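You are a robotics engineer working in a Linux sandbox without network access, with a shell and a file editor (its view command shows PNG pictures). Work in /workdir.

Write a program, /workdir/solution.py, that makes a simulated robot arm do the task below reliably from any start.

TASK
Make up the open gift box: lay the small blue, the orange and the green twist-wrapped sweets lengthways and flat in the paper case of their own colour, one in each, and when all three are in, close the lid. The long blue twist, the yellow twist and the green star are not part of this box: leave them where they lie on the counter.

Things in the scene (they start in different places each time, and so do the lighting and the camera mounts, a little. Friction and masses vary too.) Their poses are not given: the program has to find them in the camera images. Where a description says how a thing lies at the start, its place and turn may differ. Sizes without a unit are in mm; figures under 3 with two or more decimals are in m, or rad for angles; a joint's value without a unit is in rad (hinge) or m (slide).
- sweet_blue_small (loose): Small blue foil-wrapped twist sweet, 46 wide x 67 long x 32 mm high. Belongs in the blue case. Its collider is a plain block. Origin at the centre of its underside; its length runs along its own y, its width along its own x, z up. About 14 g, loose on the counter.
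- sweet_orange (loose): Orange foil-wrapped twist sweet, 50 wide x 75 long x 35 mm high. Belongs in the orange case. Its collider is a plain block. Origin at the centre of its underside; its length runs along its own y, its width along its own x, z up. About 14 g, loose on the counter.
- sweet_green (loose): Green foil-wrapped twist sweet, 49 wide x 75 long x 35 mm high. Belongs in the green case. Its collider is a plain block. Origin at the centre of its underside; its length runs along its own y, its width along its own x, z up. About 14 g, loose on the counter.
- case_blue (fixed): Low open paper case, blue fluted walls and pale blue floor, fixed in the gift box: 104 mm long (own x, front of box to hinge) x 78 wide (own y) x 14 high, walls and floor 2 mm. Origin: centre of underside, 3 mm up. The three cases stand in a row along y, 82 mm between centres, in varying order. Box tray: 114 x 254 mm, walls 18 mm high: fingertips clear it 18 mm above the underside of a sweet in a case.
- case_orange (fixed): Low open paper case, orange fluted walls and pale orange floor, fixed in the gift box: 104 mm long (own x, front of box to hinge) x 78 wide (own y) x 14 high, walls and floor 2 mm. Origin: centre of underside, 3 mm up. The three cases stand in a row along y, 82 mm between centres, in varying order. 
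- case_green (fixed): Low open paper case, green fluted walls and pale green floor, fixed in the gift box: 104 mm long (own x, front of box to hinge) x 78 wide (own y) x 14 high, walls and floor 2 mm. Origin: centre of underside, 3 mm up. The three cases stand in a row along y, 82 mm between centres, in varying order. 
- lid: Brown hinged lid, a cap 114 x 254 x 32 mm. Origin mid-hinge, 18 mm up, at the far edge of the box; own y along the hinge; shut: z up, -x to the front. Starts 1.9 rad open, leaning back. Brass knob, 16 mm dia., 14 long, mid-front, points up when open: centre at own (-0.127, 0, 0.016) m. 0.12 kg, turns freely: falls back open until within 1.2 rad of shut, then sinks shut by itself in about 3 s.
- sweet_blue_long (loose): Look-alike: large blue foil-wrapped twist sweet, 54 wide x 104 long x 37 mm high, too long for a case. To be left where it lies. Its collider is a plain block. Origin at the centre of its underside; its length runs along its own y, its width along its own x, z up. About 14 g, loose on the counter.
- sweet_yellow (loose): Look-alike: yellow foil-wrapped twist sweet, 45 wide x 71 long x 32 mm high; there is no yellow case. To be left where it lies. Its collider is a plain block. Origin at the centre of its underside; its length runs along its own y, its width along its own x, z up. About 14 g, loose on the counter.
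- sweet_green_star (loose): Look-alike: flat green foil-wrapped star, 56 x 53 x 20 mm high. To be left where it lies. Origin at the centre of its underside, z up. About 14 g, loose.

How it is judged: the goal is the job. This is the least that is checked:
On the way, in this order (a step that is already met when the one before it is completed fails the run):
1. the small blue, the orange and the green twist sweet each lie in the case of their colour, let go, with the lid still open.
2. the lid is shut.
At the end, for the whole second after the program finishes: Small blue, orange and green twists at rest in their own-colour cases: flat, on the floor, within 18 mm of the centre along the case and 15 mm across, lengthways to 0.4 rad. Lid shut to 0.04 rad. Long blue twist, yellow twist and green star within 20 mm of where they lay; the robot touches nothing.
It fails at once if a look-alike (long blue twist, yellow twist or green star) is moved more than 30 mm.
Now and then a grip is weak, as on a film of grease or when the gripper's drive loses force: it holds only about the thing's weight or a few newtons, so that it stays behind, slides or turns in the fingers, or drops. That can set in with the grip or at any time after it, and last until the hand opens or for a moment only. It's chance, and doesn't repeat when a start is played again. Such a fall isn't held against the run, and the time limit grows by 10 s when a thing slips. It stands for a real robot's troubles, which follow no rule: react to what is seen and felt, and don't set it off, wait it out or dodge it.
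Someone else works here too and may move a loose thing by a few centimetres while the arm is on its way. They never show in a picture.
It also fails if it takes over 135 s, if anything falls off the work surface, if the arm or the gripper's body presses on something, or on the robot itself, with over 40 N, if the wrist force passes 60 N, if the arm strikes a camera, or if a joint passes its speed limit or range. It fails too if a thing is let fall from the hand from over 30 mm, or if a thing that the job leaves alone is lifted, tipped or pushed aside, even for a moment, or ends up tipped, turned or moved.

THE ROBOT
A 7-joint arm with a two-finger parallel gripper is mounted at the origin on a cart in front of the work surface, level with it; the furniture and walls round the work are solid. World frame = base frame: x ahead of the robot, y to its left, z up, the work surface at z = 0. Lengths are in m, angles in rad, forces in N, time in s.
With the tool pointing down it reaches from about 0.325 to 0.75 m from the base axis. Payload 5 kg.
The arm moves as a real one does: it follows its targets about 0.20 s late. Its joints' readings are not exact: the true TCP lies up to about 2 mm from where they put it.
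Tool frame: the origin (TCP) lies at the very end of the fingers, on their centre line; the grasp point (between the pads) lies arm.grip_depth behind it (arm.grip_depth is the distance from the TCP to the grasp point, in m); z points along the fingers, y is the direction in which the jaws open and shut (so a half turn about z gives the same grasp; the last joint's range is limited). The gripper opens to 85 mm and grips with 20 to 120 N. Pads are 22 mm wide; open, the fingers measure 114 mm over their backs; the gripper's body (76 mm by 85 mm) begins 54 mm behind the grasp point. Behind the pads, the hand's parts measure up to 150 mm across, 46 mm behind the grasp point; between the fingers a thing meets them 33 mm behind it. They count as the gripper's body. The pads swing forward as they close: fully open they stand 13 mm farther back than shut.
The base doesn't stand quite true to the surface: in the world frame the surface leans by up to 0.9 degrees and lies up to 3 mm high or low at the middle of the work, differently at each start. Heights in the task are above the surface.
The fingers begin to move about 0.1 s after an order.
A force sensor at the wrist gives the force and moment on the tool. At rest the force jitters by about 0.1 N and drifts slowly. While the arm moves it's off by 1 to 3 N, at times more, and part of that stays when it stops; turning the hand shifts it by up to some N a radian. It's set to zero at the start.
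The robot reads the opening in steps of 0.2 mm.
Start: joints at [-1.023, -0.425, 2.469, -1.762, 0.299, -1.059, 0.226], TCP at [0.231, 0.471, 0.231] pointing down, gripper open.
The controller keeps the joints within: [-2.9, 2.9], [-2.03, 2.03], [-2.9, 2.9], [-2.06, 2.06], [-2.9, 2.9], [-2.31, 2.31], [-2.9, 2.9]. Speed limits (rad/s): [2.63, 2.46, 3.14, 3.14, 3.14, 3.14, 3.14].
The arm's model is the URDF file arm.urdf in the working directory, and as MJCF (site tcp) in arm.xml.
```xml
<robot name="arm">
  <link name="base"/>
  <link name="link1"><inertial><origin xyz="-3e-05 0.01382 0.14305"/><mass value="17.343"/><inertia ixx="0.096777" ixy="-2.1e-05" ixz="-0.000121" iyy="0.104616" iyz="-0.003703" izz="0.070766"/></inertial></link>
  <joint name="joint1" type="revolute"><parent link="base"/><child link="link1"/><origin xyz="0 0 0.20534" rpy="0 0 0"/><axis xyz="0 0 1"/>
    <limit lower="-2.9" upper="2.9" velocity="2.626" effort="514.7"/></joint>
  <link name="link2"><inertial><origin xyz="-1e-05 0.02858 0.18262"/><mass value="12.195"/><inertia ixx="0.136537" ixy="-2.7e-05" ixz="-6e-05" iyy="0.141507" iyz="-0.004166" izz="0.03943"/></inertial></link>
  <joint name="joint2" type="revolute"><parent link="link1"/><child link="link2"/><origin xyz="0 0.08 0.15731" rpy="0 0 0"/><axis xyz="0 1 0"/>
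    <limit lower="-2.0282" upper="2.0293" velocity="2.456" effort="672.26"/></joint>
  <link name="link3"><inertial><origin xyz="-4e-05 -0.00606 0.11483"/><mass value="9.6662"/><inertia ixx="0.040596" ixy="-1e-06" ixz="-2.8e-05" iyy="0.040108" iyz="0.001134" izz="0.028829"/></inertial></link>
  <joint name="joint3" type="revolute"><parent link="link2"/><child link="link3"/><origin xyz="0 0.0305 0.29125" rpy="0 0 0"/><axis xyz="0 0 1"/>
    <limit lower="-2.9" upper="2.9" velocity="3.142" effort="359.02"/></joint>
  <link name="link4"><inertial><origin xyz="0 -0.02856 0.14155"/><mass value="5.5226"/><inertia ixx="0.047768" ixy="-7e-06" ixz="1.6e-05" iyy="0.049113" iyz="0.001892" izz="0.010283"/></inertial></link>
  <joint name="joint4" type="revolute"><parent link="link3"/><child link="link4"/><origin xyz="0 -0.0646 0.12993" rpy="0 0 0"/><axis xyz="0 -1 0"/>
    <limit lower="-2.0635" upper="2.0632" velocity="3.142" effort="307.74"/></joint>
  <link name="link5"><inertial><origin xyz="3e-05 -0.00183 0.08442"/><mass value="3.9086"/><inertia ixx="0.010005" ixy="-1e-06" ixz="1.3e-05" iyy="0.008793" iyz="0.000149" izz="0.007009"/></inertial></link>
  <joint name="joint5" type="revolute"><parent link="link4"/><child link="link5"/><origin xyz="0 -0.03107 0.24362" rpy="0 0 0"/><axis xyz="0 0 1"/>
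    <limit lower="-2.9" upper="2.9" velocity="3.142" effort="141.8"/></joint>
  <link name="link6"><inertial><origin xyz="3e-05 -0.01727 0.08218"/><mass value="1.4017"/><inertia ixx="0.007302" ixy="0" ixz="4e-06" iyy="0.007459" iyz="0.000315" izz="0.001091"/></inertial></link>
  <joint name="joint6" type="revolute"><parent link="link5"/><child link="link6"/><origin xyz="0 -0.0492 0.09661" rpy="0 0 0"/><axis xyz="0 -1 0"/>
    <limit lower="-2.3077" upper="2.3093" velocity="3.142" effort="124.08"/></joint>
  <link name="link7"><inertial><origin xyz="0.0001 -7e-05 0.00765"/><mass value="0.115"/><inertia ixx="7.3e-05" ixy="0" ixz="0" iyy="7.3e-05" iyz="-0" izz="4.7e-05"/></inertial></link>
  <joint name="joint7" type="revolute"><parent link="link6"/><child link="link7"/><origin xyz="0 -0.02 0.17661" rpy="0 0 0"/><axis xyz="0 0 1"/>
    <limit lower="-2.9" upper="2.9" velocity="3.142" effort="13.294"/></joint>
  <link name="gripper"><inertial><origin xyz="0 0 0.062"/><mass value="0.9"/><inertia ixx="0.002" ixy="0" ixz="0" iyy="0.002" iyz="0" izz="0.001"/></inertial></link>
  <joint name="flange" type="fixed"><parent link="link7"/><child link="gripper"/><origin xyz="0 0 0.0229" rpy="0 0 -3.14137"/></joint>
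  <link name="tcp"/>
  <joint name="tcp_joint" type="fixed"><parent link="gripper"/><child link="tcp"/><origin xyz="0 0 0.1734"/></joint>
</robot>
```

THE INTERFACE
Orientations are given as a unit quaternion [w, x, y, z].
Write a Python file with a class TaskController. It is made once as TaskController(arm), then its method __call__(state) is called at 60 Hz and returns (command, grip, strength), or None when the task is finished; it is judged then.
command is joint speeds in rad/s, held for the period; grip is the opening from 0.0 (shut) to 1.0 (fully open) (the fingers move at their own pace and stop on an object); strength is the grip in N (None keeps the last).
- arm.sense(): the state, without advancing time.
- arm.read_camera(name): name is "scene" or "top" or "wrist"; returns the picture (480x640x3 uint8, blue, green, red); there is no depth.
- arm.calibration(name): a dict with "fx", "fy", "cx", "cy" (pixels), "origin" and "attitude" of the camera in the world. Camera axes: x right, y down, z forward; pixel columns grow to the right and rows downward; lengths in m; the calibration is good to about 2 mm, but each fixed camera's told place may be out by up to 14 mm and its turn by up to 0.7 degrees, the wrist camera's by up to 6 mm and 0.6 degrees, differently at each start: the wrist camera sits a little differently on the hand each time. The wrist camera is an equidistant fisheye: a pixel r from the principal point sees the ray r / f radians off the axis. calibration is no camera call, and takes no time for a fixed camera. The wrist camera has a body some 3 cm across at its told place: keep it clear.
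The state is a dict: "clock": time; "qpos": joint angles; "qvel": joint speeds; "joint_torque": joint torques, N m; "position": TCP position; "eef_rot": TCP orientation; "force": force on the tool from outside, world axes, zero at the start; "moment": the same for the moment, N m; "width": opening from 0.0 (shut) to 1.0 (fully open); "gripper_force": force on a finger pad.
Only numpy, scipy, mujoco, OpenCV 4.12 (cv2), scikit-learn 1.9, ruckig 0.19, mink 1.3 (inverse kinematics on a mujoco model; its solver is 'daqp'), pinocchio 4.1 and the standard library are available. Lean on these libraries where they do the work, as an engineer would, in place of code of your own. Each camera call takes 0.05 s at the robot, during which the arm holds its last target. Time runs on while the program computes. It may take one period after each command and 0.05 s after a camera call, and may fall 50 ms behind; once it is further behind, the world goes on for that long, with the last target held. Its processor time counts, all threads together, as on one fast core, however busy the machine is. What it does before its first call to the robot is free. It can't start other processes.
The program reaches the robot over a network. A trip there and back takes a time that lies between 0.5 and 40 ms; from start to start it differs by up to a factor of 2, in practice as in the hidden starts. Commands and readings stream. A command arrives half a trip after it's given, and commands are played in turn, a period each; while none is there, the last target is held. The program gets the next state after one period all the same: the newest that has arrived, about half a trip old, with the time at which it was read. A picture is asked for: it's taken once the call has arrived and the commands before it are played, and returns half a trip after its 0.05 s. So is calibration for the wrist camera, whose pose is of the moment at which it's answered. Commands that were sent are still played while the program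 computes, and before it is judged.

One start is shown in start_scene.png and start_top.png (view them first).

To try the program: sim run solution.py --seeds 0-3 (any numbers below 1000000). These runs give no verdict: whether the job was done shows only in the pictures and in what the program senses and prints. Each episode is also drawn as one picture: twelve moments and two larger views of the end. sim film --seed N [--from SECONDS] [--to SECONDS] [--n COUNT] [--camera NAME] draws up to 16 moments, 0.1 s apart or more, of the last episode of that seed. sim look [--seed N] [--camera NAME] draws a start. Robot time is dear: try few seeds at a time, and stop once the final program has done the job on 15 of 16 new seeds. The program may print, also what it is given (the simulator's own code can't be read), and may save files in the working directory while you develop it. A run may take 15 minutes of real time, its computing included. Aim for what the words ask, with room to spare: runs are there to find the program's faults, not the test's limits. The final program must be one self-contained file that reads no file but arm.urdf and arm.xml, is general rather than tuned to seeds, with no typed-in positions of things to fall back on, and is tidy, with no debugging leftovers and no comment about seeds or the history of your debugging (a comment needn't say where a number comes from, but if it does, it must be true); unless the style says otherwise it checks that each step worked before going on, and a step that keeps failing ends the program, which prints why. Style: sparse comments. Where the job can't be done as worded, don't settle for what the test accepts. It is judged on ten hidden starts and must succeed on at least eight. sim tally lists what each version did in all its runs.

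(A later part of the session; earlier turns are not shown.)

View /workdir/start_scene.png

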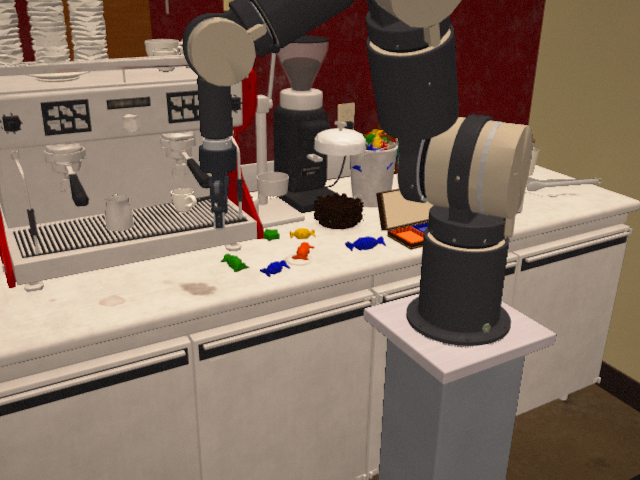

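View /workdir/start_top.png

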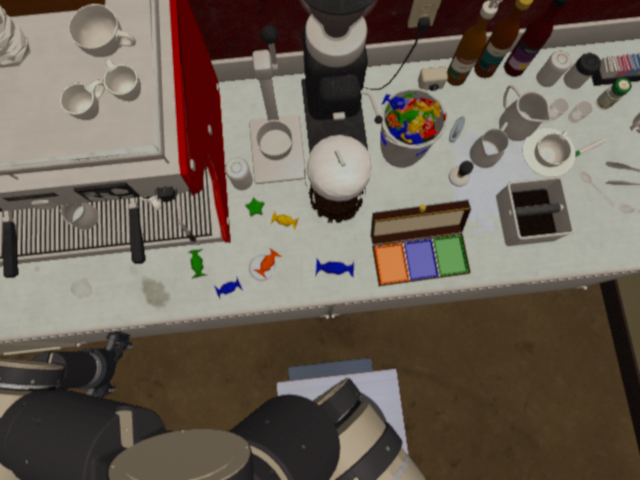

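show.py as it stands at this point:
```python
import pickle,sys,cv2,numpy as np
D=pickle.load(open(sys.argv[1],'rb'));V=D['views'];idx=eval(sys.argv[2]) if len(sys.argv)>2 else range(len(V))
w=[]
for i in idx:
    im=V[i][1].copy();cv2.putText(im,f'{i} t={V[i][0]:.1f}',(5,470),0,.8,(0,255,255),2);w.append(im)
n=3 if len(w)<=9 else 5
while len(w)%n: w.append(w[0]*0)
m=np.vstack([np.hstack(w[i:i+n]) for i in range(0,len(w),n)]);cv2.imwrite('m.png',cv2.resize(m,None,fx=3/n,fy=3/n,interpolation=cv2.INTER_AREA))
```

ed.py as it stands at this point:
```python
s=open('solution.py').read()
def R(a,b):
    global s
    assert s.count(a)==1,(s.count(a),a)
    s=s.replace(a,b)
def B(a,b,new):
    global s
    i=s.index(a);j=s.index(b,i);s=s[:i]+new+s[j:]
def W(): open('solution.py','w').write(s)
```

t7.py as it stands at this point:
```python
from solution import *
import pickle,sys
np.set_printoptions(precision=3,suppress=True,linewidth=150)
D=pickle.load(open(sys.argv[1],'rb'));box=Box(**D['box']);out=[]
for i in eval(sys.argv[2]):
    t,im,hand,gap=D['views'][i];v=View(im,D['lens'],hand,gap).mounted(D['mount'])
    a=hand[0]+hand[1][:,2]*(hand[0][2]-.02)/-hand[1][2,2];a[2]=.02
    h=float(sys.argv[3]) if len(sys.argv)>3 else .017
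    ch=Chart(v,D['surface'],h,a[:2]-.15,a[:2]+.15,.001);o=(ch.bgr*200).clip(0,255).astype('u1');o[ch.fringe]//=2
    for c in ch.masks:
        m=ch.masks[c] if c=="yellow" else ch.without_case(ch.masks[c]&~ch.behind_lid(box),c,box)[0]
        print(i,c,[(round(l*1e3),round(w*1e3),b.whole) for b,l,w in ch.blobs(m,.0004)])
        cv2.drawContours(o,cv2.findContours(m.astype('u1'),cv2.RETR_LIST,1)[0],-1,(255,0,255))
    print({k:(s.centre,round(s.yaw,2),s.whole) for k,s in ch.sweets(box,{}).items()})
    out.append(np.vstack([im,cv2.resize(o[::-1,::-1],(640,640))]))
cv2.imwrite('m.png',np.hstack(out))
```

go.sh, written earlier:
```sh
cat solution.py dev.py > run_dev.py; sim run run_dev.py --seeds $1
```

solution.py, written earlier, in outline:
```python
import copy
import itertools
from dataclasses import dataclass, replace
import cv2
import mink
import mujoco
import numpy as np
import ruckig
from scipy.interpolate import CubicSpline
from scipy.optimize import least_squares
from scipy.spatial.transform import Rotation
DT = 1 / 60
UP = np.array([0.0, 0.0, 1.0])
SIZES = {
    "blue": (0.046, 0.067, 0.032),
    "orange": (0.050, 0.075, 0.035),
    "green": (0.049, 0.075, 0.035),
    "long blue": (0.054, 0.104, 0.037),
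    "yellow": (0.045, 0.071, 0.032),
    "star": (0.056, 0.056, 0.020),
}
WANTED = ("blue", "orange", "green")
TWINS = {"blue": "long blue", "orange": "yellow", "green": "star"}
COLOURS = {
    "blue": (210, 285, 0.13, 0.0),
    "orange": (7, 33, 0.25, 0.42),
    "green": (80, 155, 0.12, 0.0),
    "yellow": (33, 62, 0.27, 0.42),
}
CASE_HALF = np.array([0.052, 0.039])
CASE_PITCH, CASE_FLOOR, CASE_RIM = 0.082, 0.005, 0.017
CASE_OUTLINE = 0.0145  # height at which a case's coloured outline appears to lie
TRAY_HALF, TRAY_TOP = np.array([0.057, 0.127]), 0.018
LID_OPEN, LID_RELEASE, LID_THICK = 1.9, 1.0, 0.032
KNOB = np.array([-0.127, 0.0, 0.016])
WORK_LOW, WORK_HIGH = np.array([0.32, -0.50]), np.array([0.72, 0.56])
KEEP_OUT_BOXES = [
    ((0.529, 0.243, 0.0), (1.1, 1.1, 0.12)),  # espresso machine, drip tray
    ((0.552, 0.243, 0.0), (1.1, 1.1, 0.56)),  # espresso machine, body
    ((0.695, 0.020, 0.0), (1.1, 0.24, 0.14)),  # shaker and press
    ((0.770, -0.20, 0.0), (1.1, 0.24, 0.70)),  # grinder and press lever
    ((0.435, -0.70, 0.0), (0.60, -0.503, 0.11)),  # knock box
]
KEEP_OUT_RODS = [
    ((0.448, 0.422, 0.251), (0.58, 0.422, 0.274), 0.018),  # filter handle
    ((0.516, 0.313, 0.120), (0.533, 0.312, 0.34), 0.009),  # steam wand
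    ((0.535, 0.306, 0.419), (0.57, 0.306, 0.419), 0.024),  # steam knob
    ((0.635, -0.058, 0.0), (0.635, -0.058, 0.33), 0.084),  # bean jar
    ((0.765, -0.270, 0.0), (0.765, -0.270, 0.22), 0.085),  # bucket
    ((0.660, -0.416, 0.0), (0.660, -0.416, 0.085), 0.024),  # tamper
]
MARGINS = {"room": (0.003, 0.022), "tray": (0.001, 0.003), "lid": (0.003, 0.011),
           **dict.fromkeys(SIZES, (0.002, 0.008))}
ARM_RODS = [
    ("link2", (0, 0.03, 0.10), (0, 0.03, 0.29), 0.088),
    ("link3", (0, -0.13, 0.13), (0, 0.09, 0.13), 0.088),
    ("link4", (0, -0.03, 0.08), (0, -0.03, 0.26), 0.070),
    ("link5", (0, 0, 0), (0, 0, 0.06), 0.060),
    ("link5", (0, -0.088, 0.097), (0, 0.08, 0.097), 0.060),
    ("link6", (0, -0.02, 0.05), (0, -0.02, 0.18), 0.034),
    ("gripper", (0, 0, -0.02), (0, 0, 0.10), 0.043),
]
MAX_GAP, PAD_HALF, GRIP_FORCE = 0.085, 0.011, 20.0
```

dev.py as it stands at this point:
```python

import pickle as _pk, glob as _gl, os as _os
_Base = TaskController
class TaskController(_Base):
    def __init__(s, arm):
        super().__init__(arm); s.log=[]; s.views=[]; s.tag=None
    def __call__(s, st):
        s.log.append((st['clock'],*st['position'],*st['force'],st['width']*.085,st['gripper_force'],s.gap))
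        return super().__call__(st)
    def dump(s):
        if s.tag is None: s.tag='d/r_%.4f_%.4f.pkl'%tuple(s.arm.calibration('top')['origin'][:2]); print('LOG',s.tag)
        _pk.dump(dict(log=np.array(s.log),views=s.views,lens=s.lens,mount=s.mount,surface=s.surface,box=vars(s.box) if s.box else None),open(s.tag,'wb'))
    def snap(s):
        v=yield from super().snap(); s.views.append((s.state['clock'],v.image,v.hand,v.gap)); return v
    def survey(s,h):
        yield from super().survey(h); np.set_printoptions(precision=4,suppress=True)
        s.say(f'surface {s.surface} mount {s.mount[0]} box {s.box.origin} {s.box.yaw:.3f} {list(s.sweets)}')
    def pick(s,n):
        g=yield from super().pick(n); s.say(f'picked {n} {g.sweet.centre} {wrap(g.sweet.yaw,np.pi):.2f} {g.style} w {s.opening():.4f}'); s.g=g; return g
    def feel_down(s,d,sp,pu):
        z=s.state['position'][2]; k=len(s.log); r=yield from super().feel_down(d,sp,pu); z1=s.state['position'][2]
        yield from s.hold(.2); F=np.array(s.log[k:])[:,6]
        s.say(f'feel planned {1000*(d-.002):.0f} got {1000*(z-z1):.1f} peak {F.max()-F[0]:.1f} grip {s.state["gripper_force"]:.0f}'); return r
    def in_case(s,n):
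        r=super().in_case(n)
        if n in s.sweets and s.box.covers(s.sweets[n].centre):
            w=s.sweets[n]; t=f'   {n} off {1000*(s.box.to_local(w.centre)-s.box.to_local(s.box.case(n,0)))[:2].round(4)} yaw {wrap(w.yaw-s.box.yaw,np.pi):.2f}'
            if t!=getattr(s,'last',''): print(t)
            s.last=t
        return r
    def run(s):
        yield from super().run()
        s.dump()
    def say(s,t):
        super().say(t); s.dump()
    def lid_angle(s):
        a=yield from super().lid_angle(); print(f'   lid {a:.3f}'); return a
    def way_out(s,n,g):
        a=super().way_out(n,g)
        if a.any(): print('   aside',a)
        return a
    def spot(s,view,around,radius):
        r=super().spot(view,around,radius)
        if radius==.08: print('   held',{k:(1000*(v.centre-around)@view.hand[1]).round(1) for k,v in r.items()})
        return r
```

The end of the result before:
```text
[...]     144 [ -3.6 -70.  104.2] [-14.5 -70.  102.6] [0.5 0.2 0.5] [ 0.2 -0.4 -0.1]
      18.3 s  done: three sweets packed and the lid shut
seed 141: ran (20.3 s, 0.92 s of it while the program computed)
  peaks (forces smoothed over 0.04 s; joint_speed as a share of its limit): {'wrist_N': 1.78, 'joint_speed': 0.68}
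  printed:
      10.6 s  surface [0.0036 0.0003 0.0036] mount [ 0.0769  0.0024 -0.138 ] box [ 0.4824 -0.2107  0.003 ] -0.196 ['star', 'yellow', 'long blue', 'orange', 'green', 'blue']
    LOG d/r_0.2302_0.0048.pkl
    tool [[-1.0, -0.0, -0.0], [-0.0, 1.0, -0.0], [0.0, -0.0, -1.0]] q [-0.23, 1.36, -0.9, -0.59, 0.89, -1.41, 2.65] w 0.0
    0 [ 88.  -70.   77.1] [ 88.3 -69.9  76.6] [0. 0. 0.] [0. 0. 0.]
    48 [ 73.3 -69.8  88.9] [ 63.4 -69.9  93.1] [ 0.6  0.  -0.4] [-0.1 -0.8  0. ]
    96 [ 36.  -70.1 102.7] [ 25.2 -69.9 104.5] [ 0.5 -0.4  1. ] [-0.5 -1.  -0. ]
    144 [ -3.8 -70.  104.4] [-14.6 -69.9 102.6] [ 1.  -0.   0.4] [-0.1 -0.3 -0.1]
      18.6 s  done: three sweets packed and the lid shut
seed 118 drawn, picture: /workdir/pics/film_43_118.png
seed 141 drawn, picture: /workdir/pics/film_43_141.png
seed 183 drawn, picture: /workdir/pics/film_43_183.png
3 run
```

```bash
cd /workdir && sh go.sh 2002 | head -30; python show.py d/r_0.2358_0.0157.pkl '[5,6,7]'
```

View /workdir/m.png

```text
seed 2002: ran (89.21 s, 2.95 s of it while the program computed)
  peaks (forces smoothed over 0.04 s; joint_speed as a share of its limit): {'wrist_N': 36.16, 'joint_speed': 0.69}
  printed:
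      10.2 s  surface [ 0.0051 -0.0054 -0.0034] mount [ 0.0716  0.005  -0.1417] box [ 0.4903 -0.2136  0.0032] -0.220 ['star', 'yellow', 'green', 'long blue', 'blue', 'orange']
    LOG d/r_0.2358_0.0157.pkl
      14.9 s  green sweet: it is not where it was seen
      24.7 s  picked green [0.5817 0.0992 0.0191] 0.23 (2, 0.3, 0, 0.016, 0.017) w 0.0481
       held {'green': array([-0.3,  0.2, -0.1])}
      31.7 s  feel planned 9 got 9.4 peak 12.0 grip 22
       green off [ 0.2 -0.6] yaw 0.01
      33.6 s  the green sweet is in its case
      40.9 s  picked blue [0.4078 0.1212 0.0184] -0.62 (2, 0.0, 0, 0.016, 0.017) w 0.0454
       held {'green': array([ 22.3, -53.4,   0.3]), 'blue': array([1.9, 0.1, 0. ])}
      48.3 s  feel planned 9 got 10.3 peak 12.1 grip 21
       blue off [ 1.8 -0.5] yaw -0.00
      50.2 s  the blue sweet is in its case
      58.0 s  picked orange [0.4077 0.28   0.0194] -0.32 (0, 0.0, 0, 0.016, 0.017) w 0.0490
       held {'green': array([ 24.2, -54.5,  -0.3]), 'orange': array([ 1.9, -0.5, -0. ])}
      65.5 s  feel planned 9 got 10.7 peak 21.3 grip 23
       orange off [-1.9 -0.2] yaw 0.01
      67.4 s  the orange sweet is in its case
       blue off [1.6 0.2] yaw -0.02
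       orange off [-1.1 -0.6] yaw -0.01
       green off [-0.7 -0.4] yaw -0.00
      75.3 s  lid: the hand met something
      80.8 s  lid: the hand met something
      86.2 s  lid: the hand met something
      87.6 s  giving up: the lid was not shut in 3 tries
seed 2002 drawn, picture: /workdir/pics/film_44_2002.png
1 run
```

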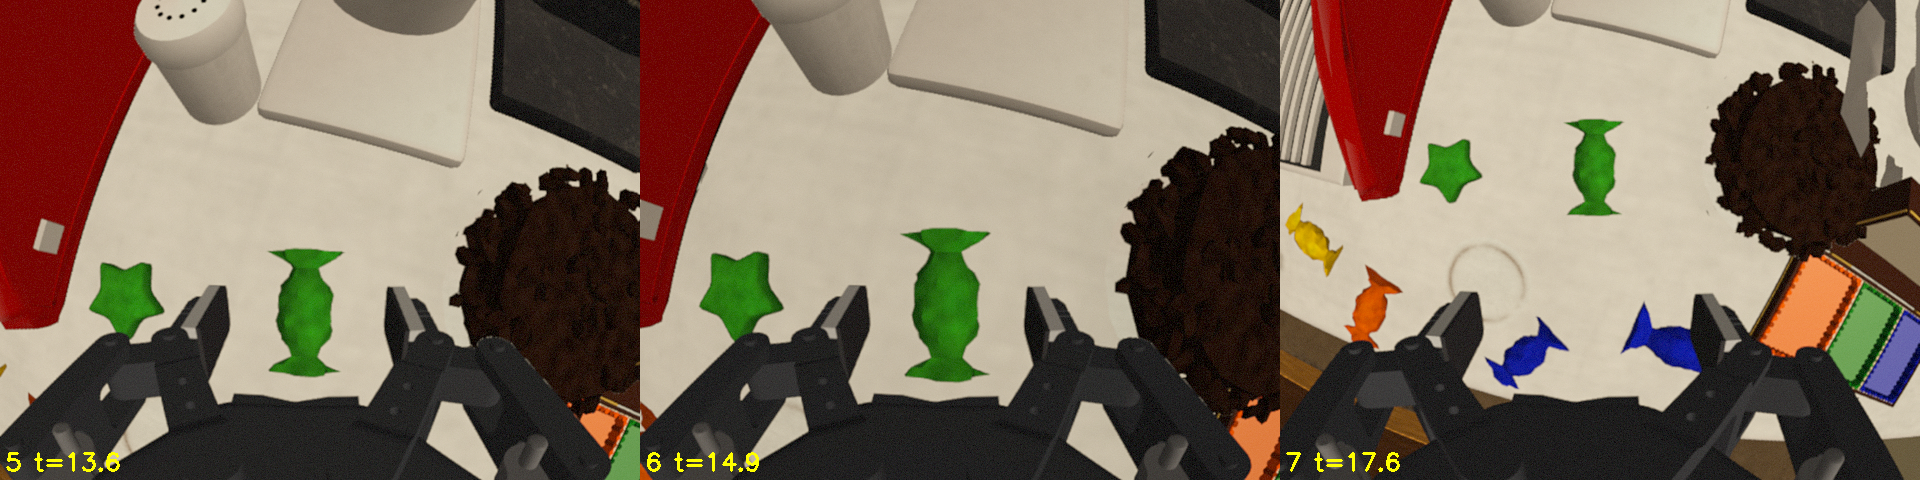

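```bash
cd /workdir && python - <<'E'
from ed import *
R("PALM_EDGE = (0.02, 0.0, -0.078)","PALM_EDGE = (0.02, 0.0, -0.081)")
R('''    def approach(self, name):''','''    def in_sight(self, name, grasp, height):
        """Whether the camera has a good view of the whole sweet from this high above the grasp."""
        view = View(None, self.lens, (grasp.pos + height * UP, grasp.rot), grasp.gap).mounted(self.mount)
        width, length, _ = SIZES[name]
        outline = np.array(list(itertools.product((-0.6, 0.6), (-0.5, 0, 0.5), (0,)))) * [length, width, 0]
        points = grasp.sweet.centre + outline @ rot("z", grasp.sweet.yaw).T
        return grasp.style[1] >= BLIND_TILT and not view.behind_hand(points).any()

    def approach(self, name):''')
R("blind = grasp.style[1] < BLIND_TILT","blind = not self.in_sight(name, grasp, height)")
R("def follow(self, knots, speed, span=None, shortest=0.2):","def follow(self, knots, speed, span=None, shortest=0.2, touch=12.0):")
R('''np.linalg.norm(self.state["force"]) + 12, False''','''np.linalg.norm(self.state["force"]) + touch, False''')
R('''        yield from self.follow(self.planner.through(self.target, pos + edge[1:] - edge[0]), 0.05)
''','''        arc = self.planner.through(self.target, pos + edge[1:] - edge[0])
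        yield from self.follow(arc, 0.03, touch=7.0)
''')
R('''        outline = np.array(list(itertools.product((-0.6, 0.6), (-0.5, 0, 0.5), (0,)))) * [length, width, 0]
        points = grasp.sweet.centre + outline @ rot("z", grasp.sweet.yaw).T
''','''        ends = [(x * length, y * width, 0.0) for x in (-0.6, 0.6) for y in (-0.5, 0.0, 0.5)]
        points = grasp.sweet.centre + ends @ rot("z", grasp.sweet.yaw).T
''')
W()
E
cat > t12.py <<'E'
from solution import *
import pickle,glob
for f in ['d/r_0.2358_0.0157.pkl','old/r_0.2208_0.0036.pkl','old/r_0.2155_0.0266.pkl']:
  D=pickle.load(open(f,'rb'));c=TaskController(None);c.lens,c.mount=D['lens'],D['mount'];print(f)
  name='green';width,length,height=SIZES[name]
  for quarter,play in ((0,.016),(0,.011),(1,.016)):
    o=[]
    for tilt in (0,.15,-.15,.3,.45,.6,.75):
      s=''
      for shift in (0,-.012,-.024,.012,.024):
        if shift*tilt>0: continue
        sweet=Sweet(np.array([.5,0,.0175]),0);turn=hand_down(quarter*np.pi/2,tilt);span=length if quarter else width;gap=min(span+play,MAX_GAP)
        touch=sweet.centre+shift*hand_down(quarter*np.pi/2)[:,0];touch[2]+=.017-height/2+.5*PAD_HALF*np.sin(abs(tilt))+.007*np.cos(tilt);pos=touch+(.007+setback(span))*turn[:,2]
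        g=Grasp(None,pos,turn,gap,span,sweet,(quarter,tilt));s+=''.join('Y' if c.in_sight(name,g,h) else '-' for h in (HOVER,LOW_HOVER))+' '
      o.append(f'{tilt}: {s}')
    print('  ',quarter,play,'| '.join(o))
D=pickle.load(open('d/r_0.2358_0.0157.pkl','rb'));c.box=Box(**D['box']);c.surface=D['surface']
for i in (5,6):
    t,im,hand,gap=D['views'][i];v=View(im,D['lens'],hand,gap).mounted(D['mount']);print(c.spot(v,np.array([.58,.1,.019]),.15))
E
python t12.py; python t7.py old/r_0.2237_0.0384.pkl '(12,15,25)' | grep blue
```

```text
d/r_0.2358_0.0157.pkl
   0 0.016 0: YY YY YY YY YY | 0.15: YY YY YY | -0.15: YY YY YY | 0.3: YY YY YY | 0.45: Y- YY YY | 0.6: -- YY YY | 0.75: -- -- YY 
   0 0.011 0: YY YY YY YY YY | 0.15: YY YY YY | -0.15: YY YY YY | 0.3: YY YY YY | 0.45: Y- YY YY | 0.6: -- YY YY | 0.75: -- -- YY 
   1 0.016 0: YY YY YY YY YY | 0.15: YY YY YY | -0.15: YY YY YY | 0.3: YY YY YY | 0.45: YY YY YY | 0.6: YY YY YY | 0.75: -Y YY YY 
old/r_0.2208_0.0036.pkl
   0 0.016 0: YY YY YY YY Y- | 0.15: YY YY YY | -0.15: YY YY YY | 0.3: YY YY YY | 0.45: Y- YY YY | 0.6: -- Y- YY | 0.75: -- -- YY 
   0 0.011 0: YY YY YY YY Y- | 0.15: YY YY YY | -0.15: YY YY YY | 0.3: YY YY YY | 0.45: Y- YY YY | 0.6: -- Y- YY | 0.75: -- -- YY 
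   1 0.016 0: YY YY YY YY YY | 0.15: YY YY YY | -0.15: YY YY YY | 0.3: YY YY YY | 0.45: YY YY YY | 0.6: YY YY YY | 0.75: -- YY YY 
old/r_0.2155_0.0266.pkl
   0 0.016 0: YY YY YY YY YY | 0.15: YY YY YY | -0.15: YY YY YY | 0.3: YY YY YY | 0.45: YY YY YY | 0.6: Y- YY YY | 0.75: -- YY YY 
   0 0.011 0: YY YY YY YY YY | 0.15: YY YY YY | -0.15: YY YY YY | 0.3: YY YY YY | 0.45: YY YY YY | 0.6: Y- YY YY | 0.75: -- YY YY 
   1 0.016 0: YY YY YY YY YY | 0.15: YY YY YY | -0.15: YY YY YY | 0.3: YY YY YY | 0.45: YY YY YY | 0.6: YY YY YY | 0.75: YY YY YY 
{'star': Sweet(centre=array([0.55640719, 0.21513446, 0.01873142]), yaw=np.float64(1.873296402026687), whole=np.False_), 'green': Sweet(centre=array([0.58223581, 0.09834982, 0.0189936 ]), yaw=np.float64(-2.9174728682014996), whole=np.True_)}
{'star': Sweet(centre=array([0.55687661, 0.21667579, 0.01872358]), yaw=np.float64(1.940245146186322), whole=np.False_), 'green': Sweet(centre=array([0.58330345, 0.09946526, 0.01898399]), yaw=np.float64(-2.9145914093122545), whole=np.True_)}
12 blue [(65, 26, np.False_), (69, 28, np.True_)]
{'blue': (array([0.464, 0.288, 0.018]), np.float64(0.86), np.True_)}
15 blue [(66, 27, np.False_), (69, 28, np.True_)]
{'blue': (array([0.464, 0.288, 0.018]), np.float64(0.85), np.True_)}
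25 blue [(66, 27, np.False_), (69, 28, np.True_)]
{'blue': (array([0.464, 0.288, 0.018]), np.float64(0.85), np.True_)}
```

```bash
cd /workdir && sed 's/^import pickle,glob/import pickle,glob,solution;solution.PALM_EDGE=(.02,0,-.078)/' t12.py > t13.py; python t13.py | sed -n 2p; sed -i 's/for x in (-0.6, 0.6) for y/for x in (-0.65, 0.65) for y/' solution.py; python t13.py | sed -n 2p;  python t12.py | sed -n '2p;6p;10p'; awk 'length>105' solution.py
```

```text
   0 0.016 0: YY YY YY YY Y- | 0.15: YY YY YY | -0.15: YY YY YY | 0.3: Y- YY YY | 0.45: Y- YY YY | 0.6: -- Y- YY | 0.75: -- -- YY 
   0 0.016 0: YY YY YY YY Y- | 0.15: YY YY YY | -0.15: YY YY YY | 0.3: Y- YY YY | 0.45: -- YY YY | 0.6: -- -- YY | 0.75: -- -- -- 
   0 0.016 0: YY YY YY YY Y- | 0.15: YY YY YY | -0.15: YY YY YY | 0.3: YY YY YY | 0.45: Y- YY YY | 0.6: -- Y- YY | 0.75: -- -- YY 
   0 0.016 0: YY YY YY YY Y- | 0.15: YY YY YY | -0.15: YY YY YY | 0.3: Y- YY YY | 0.45: -- YY YY | 0.6: -- -- YY | 0.75: -- -- -Y 
   0 0.016 0: YY YY YY YY YY | 0.15: YY YY YY | -0.15: YY YY YY | 0.3: YY YY YY | 0.45: Y- YY YY | 0.6: -- YY YY | 0.75: -- -- YY
```

```bash
cd /workdir && md5sum solution.py; sim run solution.py --seeds 2004-2007
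```

```text
e86cb2ac752dc09f754c9d8b2c3beb76  solution.py
seed 2004: ran (75.43 s, 2.35 s of it while the program computed)
  peaks (forces smoothed over 0.04 s; joint_speed as a share of its limit): {'wrist_N': 18.54, 'joint_speed': 0.68}; upsets: ['sweet_blue_small was moved 35 mm at 4.5 s']
  printed:
      26.3 s  the blue sweet is in its case
      44.0 s  the green sweet is in its case
      61.2 s  the orange sweet is in its case
      73.8 s  done: three sweets packed and the lid shut
seed 2005: ran (79.48 s, 2.55 s of it while the program computed)
  peaks (forces smoothed over 0.04 s; joint_speed as a share of its limit): {'wrist_N': 14.82, 'joint_speed': 0.68}; upsets: ['sweet_blue_small was moved 27 mm at 13.1 s']
  printed:
      30.9 s  the blue sweet is in its case
      48.1 s  the green sweet is in its case
      65.8 s  the orange sweet is in its case
      77.8 s  done: three sweets packed and the lid shut
seed 2006: ran (85.41 s, 3.32 s of it while the program computed)
  peaks (forces smoothed over 0.04 s; joint_speed as a share of its limit): {'wrist_N': 19.82, 'joint_speed': 0.68}; upsets: ['sweet_blue_small was moved 24 mm at 2.1 s']
  printed:
      28.5 s  the orange sweet is in its case
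      46.4 s  the blue sweet is in its case
      69.4 s  green sweet: it is not seen where it was put
      71.5 s  the green sweet is in its case
      83.7 s  done: three sweets packed and the lid shut
seed 2007: ran (74.21 s, 2.4 s of it while the program computed)
  peaks (forces smoothed over 0.04 s; joint_speed as a share of its limit): {'wrist_N': 11.08, 'joint_speed': 0.69}; upsets: ['sweet_blue_small was moved 34 mm at 4.4 s']
  printed:
      26.4 s  the blue sweet is in its case
      42.9 s  the green sweet is in its case
      60.5 s  the orange sweet is in its case
      72.5 s  done: three sweets packed and the lid shut
seed 2004 drawn, picture: /workdir/pics/film_48_2004.png
seed 2005 drawn, picture: /workdir/pics/film_48_2005.png
seed 2006 drawn, picture: /workdir/pics/film_48_2006.png
seed 2007 drawn, picture: /workdir/pics/film_48_2007.png
4 run
```

```bash
cd /workdir && sim run solution.py --seeds 2008-2011
```

```bash
cd /workdir && cat > ver.py <<'E'
import subprocess,sys,cv2,glob,numpy as np
rows=[]
for a in sys.argv[1:]:
    k,t=a.split(':');t=float(t)
    f=cv2.imread(sorted(glob.glob(f'pics/film_*_{k}.png'))[-1]);end=f[675:]
    def film(*x): return cv2.imread(subprocess.run(['sim','film','--seed',k,*map(str,x)],capture_output=True,text=True).stdout.split()[-1])
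    w=film('--from',t+1.7,'--to',t+1.9,'--n',2,'--camera','wrist');s=film('--from',0,'--to',.2,'--n',2,'--camera','top')
    print(w.shape,s.shape)
    def first(p): 
        return cv2.resize(p[:225,:300] if p.shape[0]<300 else p[:450,:600],(480,360))
    r=np.hstack([first(s),first(w),cv2.resize(end,(960,360))]);cv2.putText(r,k,(5,350),0,1,(0,255,255),2);rows.append(r)
cv2.imwrite('m.png',np.vstack(rows))
E
python ver.py 2004:61.2 2005:65.8 2006:71.5 2007:60.5
```

View /workdir/m.png

```text
seed 2008: stopped at 48.77 s: the arm or the gripper's body pressed on something with over 40 N (gripper body on bean_jar_c4) (48.77 s, 2.15 s of it while the program computed)
  peaks (forces smoothed over 0.04 s; joint_speed as a share of its limit): {'wrist_N': 42.62, 'joint_speed': 0.68}
  printed:
      28.0 s  the blue sweet is in its case
      44.4 s  the green sweet is in its case
      48.6 s  orange sweet: the hand met something
seed 2009: ran (76.15 s, 2.66 s of it while the program computed)
  peaks (forces smoothed over 0.04 s; joint_speed as a share of its limit): {'wrist_N': 15.51, 'joint_speed': 0.67}; upsets: ['sweet_blue_small was moved 31 mm at 4.3 s']
  printed:
      26.1 s  the blue sweet is in its case
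      44.6 s  the orange sweet is in its case
      62.6 s  the green sweet is in its case
      74.5 s  done: three sweets packed and the lid shut
seed 2010: ran (75.85 s, 2.37 s of it while the program computed)
  peaks (forces smoothed over 0.04 s; joint_speed as a share of its limit): {'wrist_N': 17.57, 'joint_speed': 0.68}
  printed:
      27.4 s  the orange sweet is in its case
      45.2 s  the green sweet is in its case
      62.1 s  the blue sweet is in its case
      74.2 s  done: three sweets packed and the lid shut
seed 2011: ran (74.29 s, 2.25 s of it while the program computed)
  peaks (forces smoothed over 0.04 s; joint_speed as a share of its limit): {'wrist_N': 16.51, 'joint_speed': 0.68}; upsets: ['sweet_blue_small was moved 30 mm at 12.8 s']
  printed:
      27.3 s  the orange sweet is in its case
      43.4 s  the blue sweet is in its case
      60.8 s  the green sweet is in its case
      72.6 s  done: three sweets packed and the lid shut
seed 2008 drawn, picture: /workdir/pics/film_52_2008.png
seed 2009 drawn, picture: /workdir/pics/film_52_2009.png
seed 2010 drawn, picture: /workdir/pics/film_52_2010.png
seed 2011 drawn, picture: /workdir/pics/film_52_2011.png
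4 run
```

```text
(450, 1200, 3) (450, 1200, 3)
(450, 1200, 3) (450, 1200, 3)
(450, 1200, 3) (450, 1200, 3)
(450, 1200, 3) (450, 1200, 3)
```

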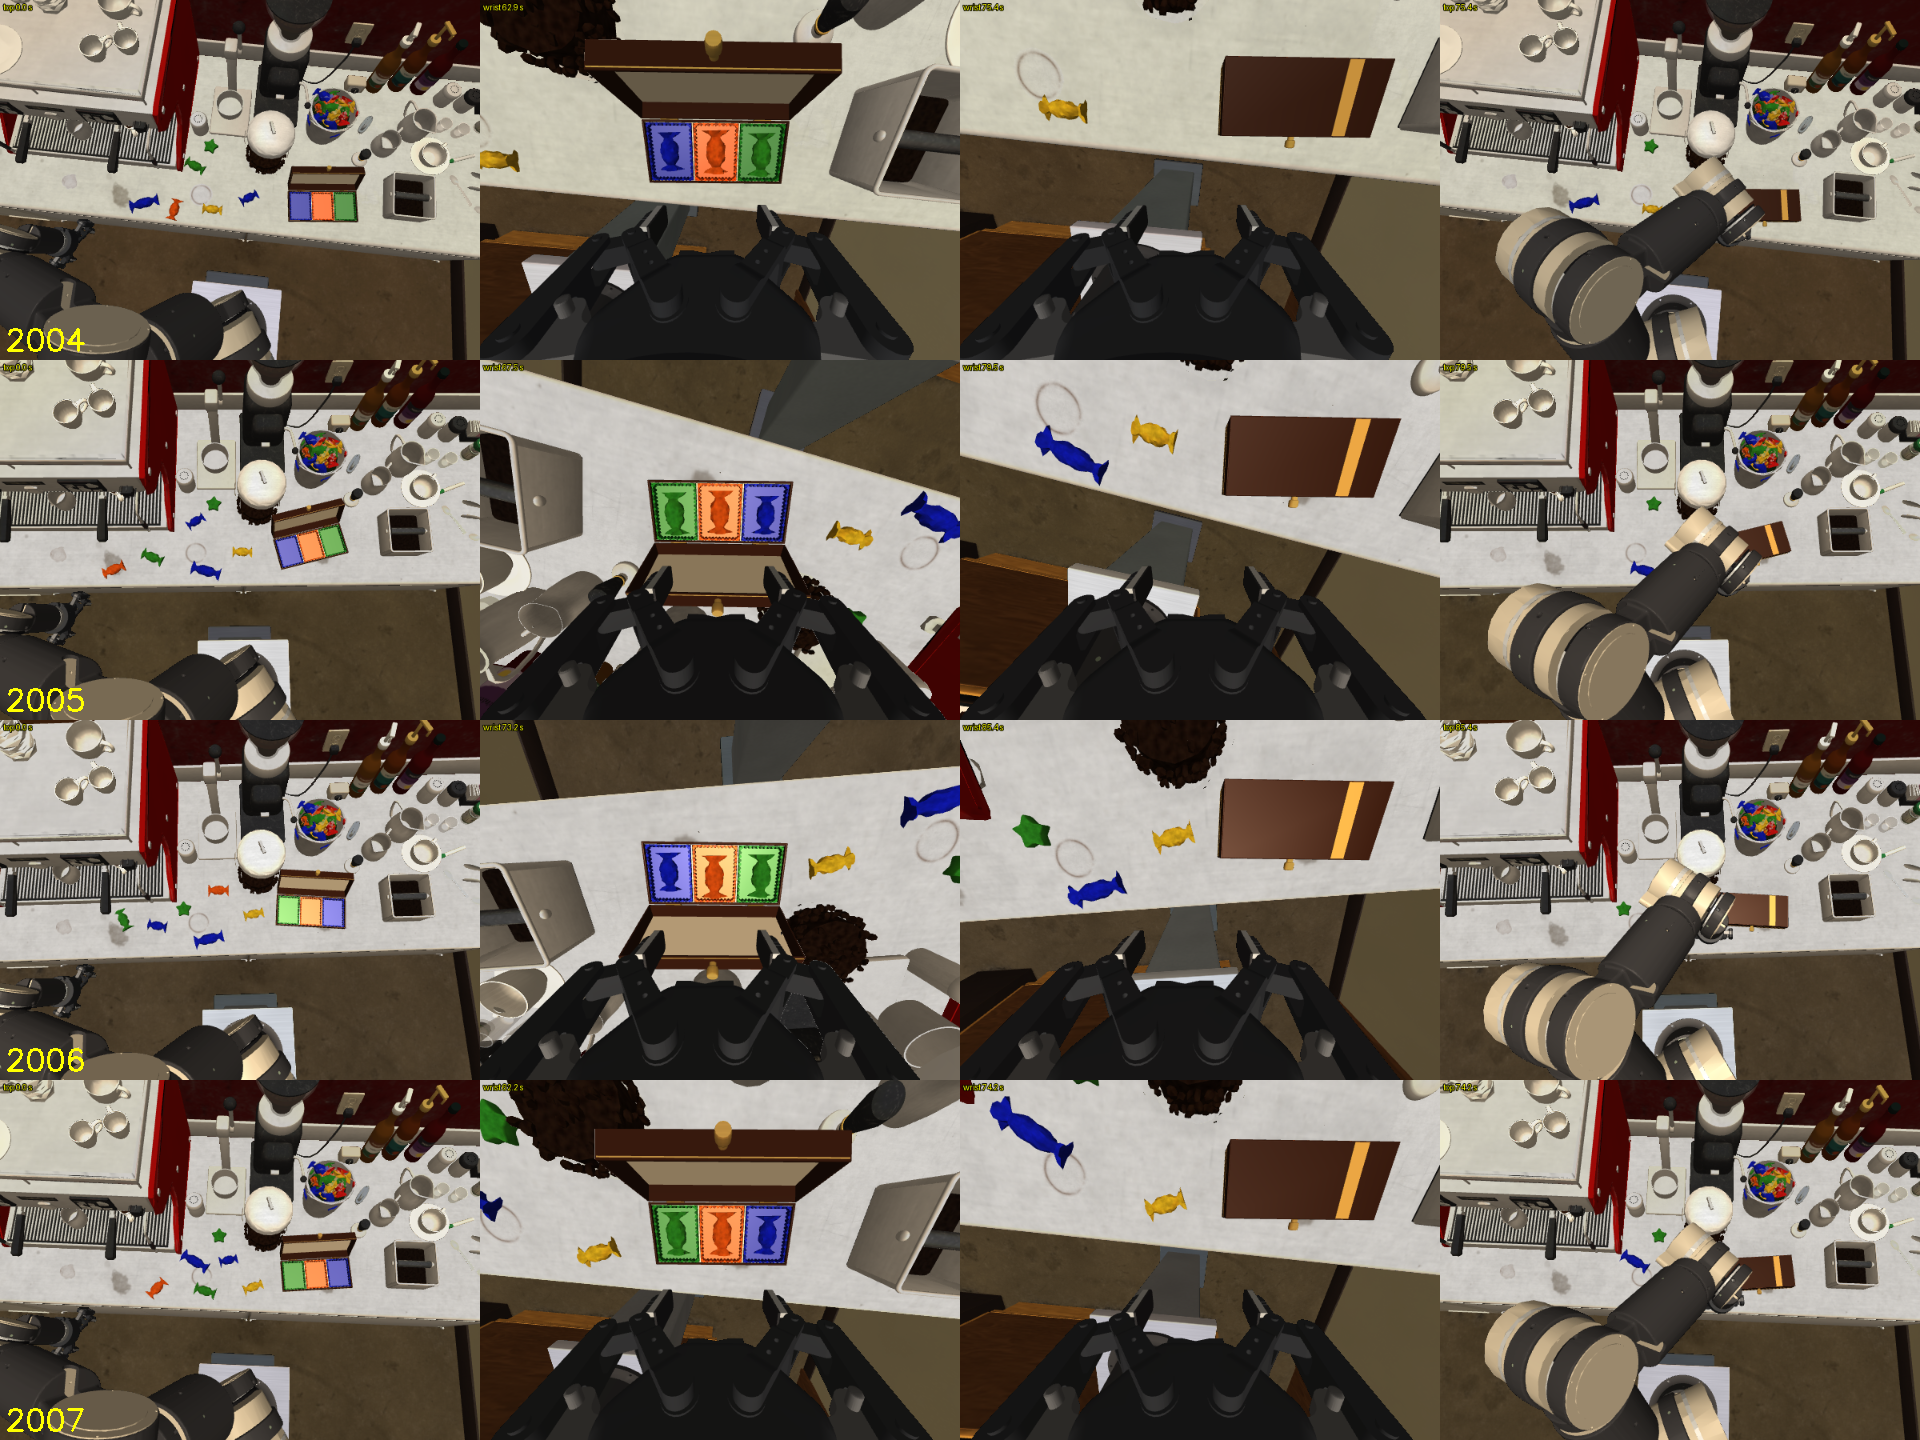

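```bash
cd /workdir && sim film --seed 2008 --from 45 --to 48.7 --n 8 --camera top; sim film --seed 2008 --from 46.5 --to 48.7 --n 8 --camera wrist; python - <<'E'
import cv2,glob,os,numpy as np
f=sorted(glob.glob('pics/part_*_2008.png'),key=os.path.getmtime)[-2:]
cv2.imwrite('m.png',np.vstack([cv2.imread(x) for x in f]))
E
```

View /workdir/m.png

View /workdir/pics/film_52_2008.png

```text
picture: /workdir/pics/part_13_2008.png
picture: /workdir/pics/part_14_2008.png
```

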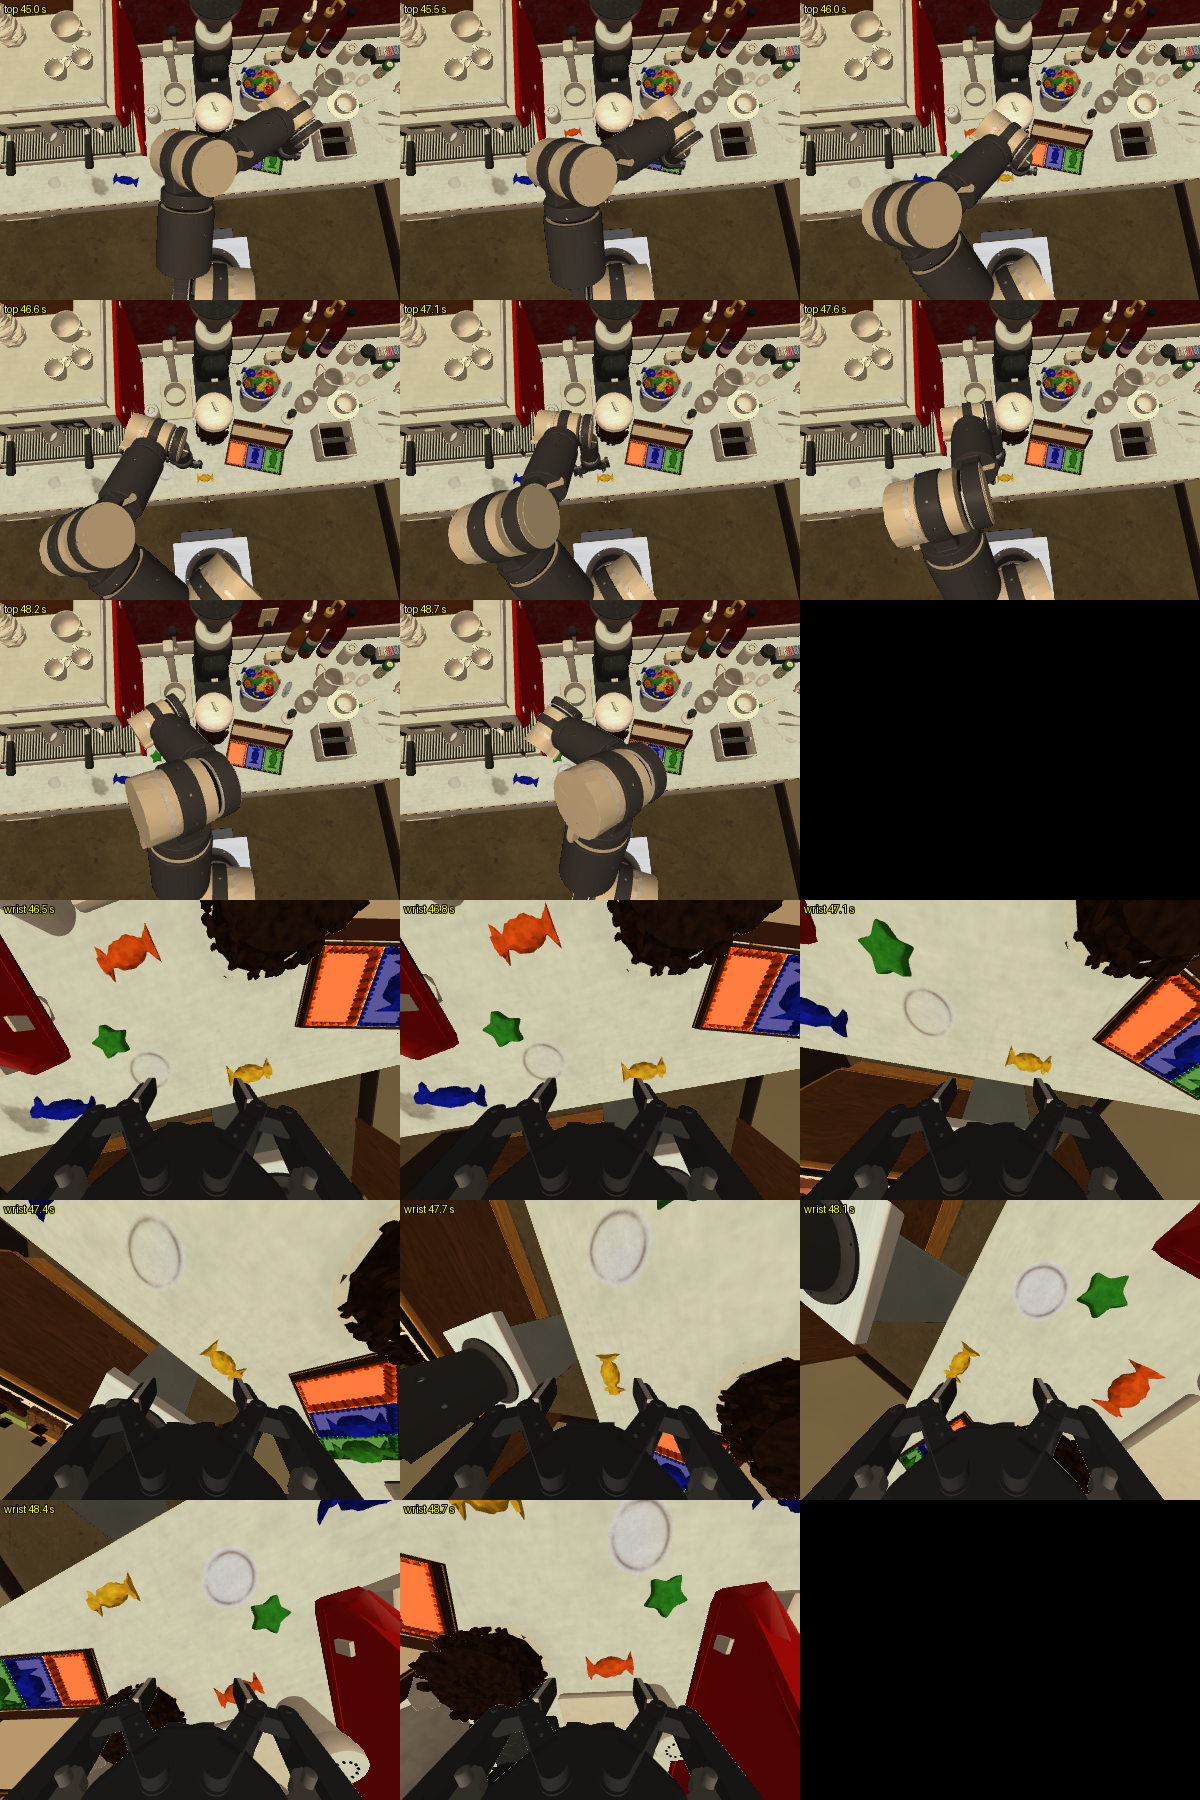

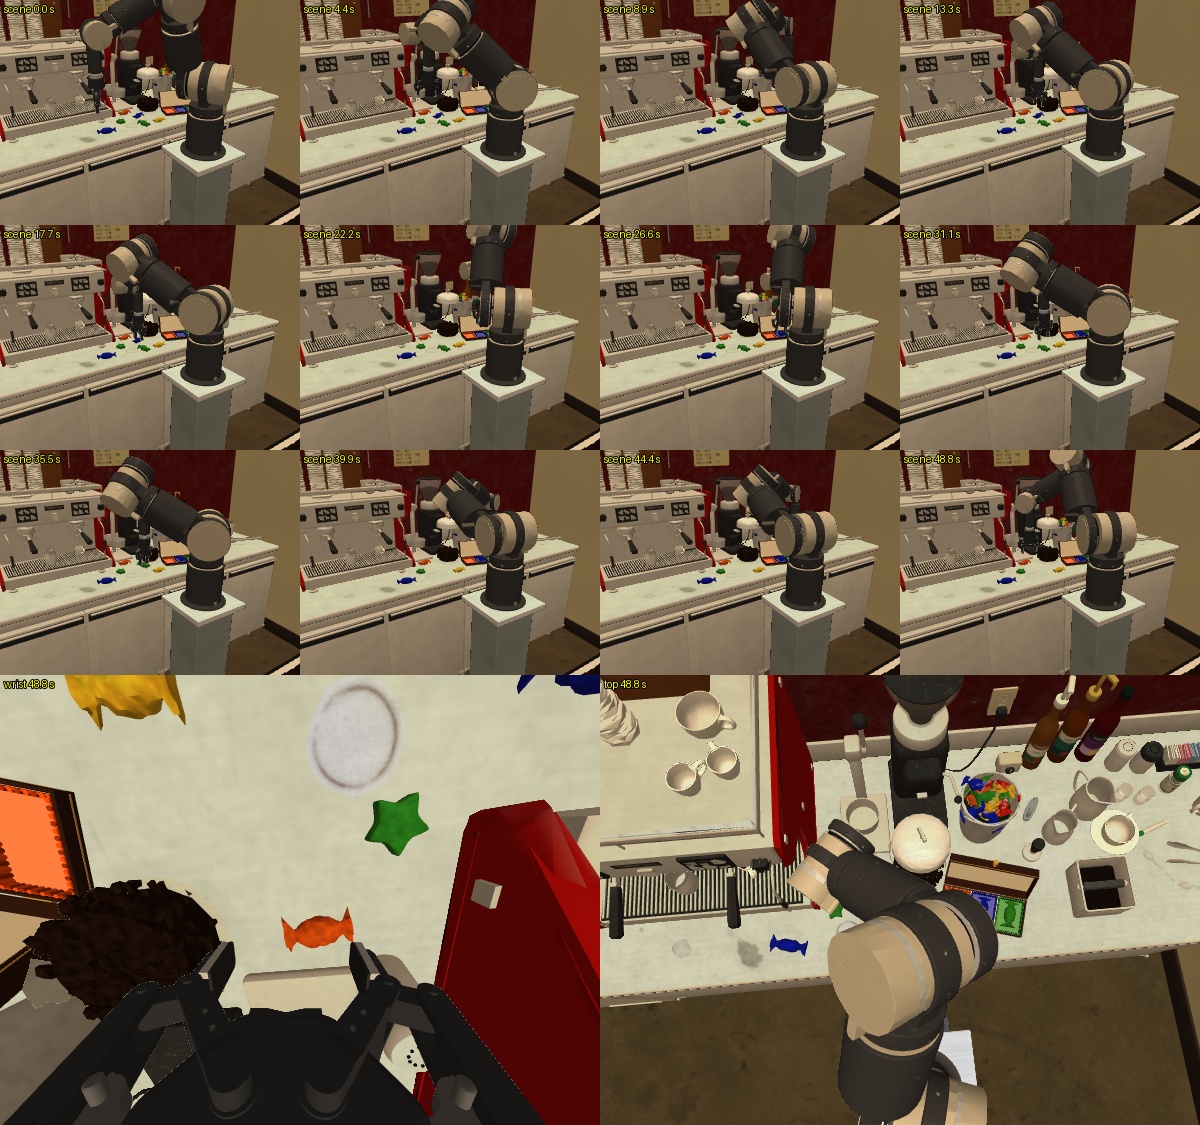

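```bash
cd /workdir && sed -i "s/st\['gripper_force'\],s.gap))/st['gripper_force'],s.gap,*st['qpos'],*(st['qpos'] if s.target is None else s.target),*st['moment']))/" dev.py && sh go.sh 2008
```

```text
seed 2008: stopped at 49.20 s: the arm or the gripper's body pressed on something with over 40 N (gripper body on bean_jar_c4) (49.2 s, 2.22 s of it while the program computed)
  peaks (forces smoothed over 0.04 s; joint_speed as a share of its limit): {'wrist_N': 42.28, 'joint_speed': 0.68}
  printed:
      10.2 s  surface [-0.0013  0.0012  0.0016] mount [ 0.0793  0.0049 -0.139 ] box [ 0.4903 -0.2355 -0.0011] -0.303 ['star', 'long blue', 'yellow', 'orange', 'green', 'blue']
    LOG d/r_0.2408_0.0236.pkl
      18.7 s  picked blue [0.5458 0.0697 0.0155] -1.30 (0, 0.0, 0, 0.016, 0.017) w 0.0454
       held {'blue': array([1.9, 0.2, 0. ])}
      26.6 s  feel planned 9 got 9.4 peak 6.3 grip 21
       blue off [1.8 0.2] yaw -0.01
      28.2 s  the blue sweet is in its case
      35.8 s  picked green [0.4154 0.1049 0.0169] 0.29 (2, 0.0, 0, 0.016, 0.017) w 0.0481
       held {'blue': array([ 28.2, -52.6,  -0.1]), 'green': array([ 4.1, -2.3, -0. ])}
      43.2 s  feel planned 9 got 10.7 peak 18.7 grip 22
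       green off [0.8 0.6] yaw -0.01
      44.8 s  the green sweet is in its case
      49.1 s  orange sweet: the hand met something
seed 2008 drawn, picture: /workdir/pics/film_53_2008.png
1 run
```

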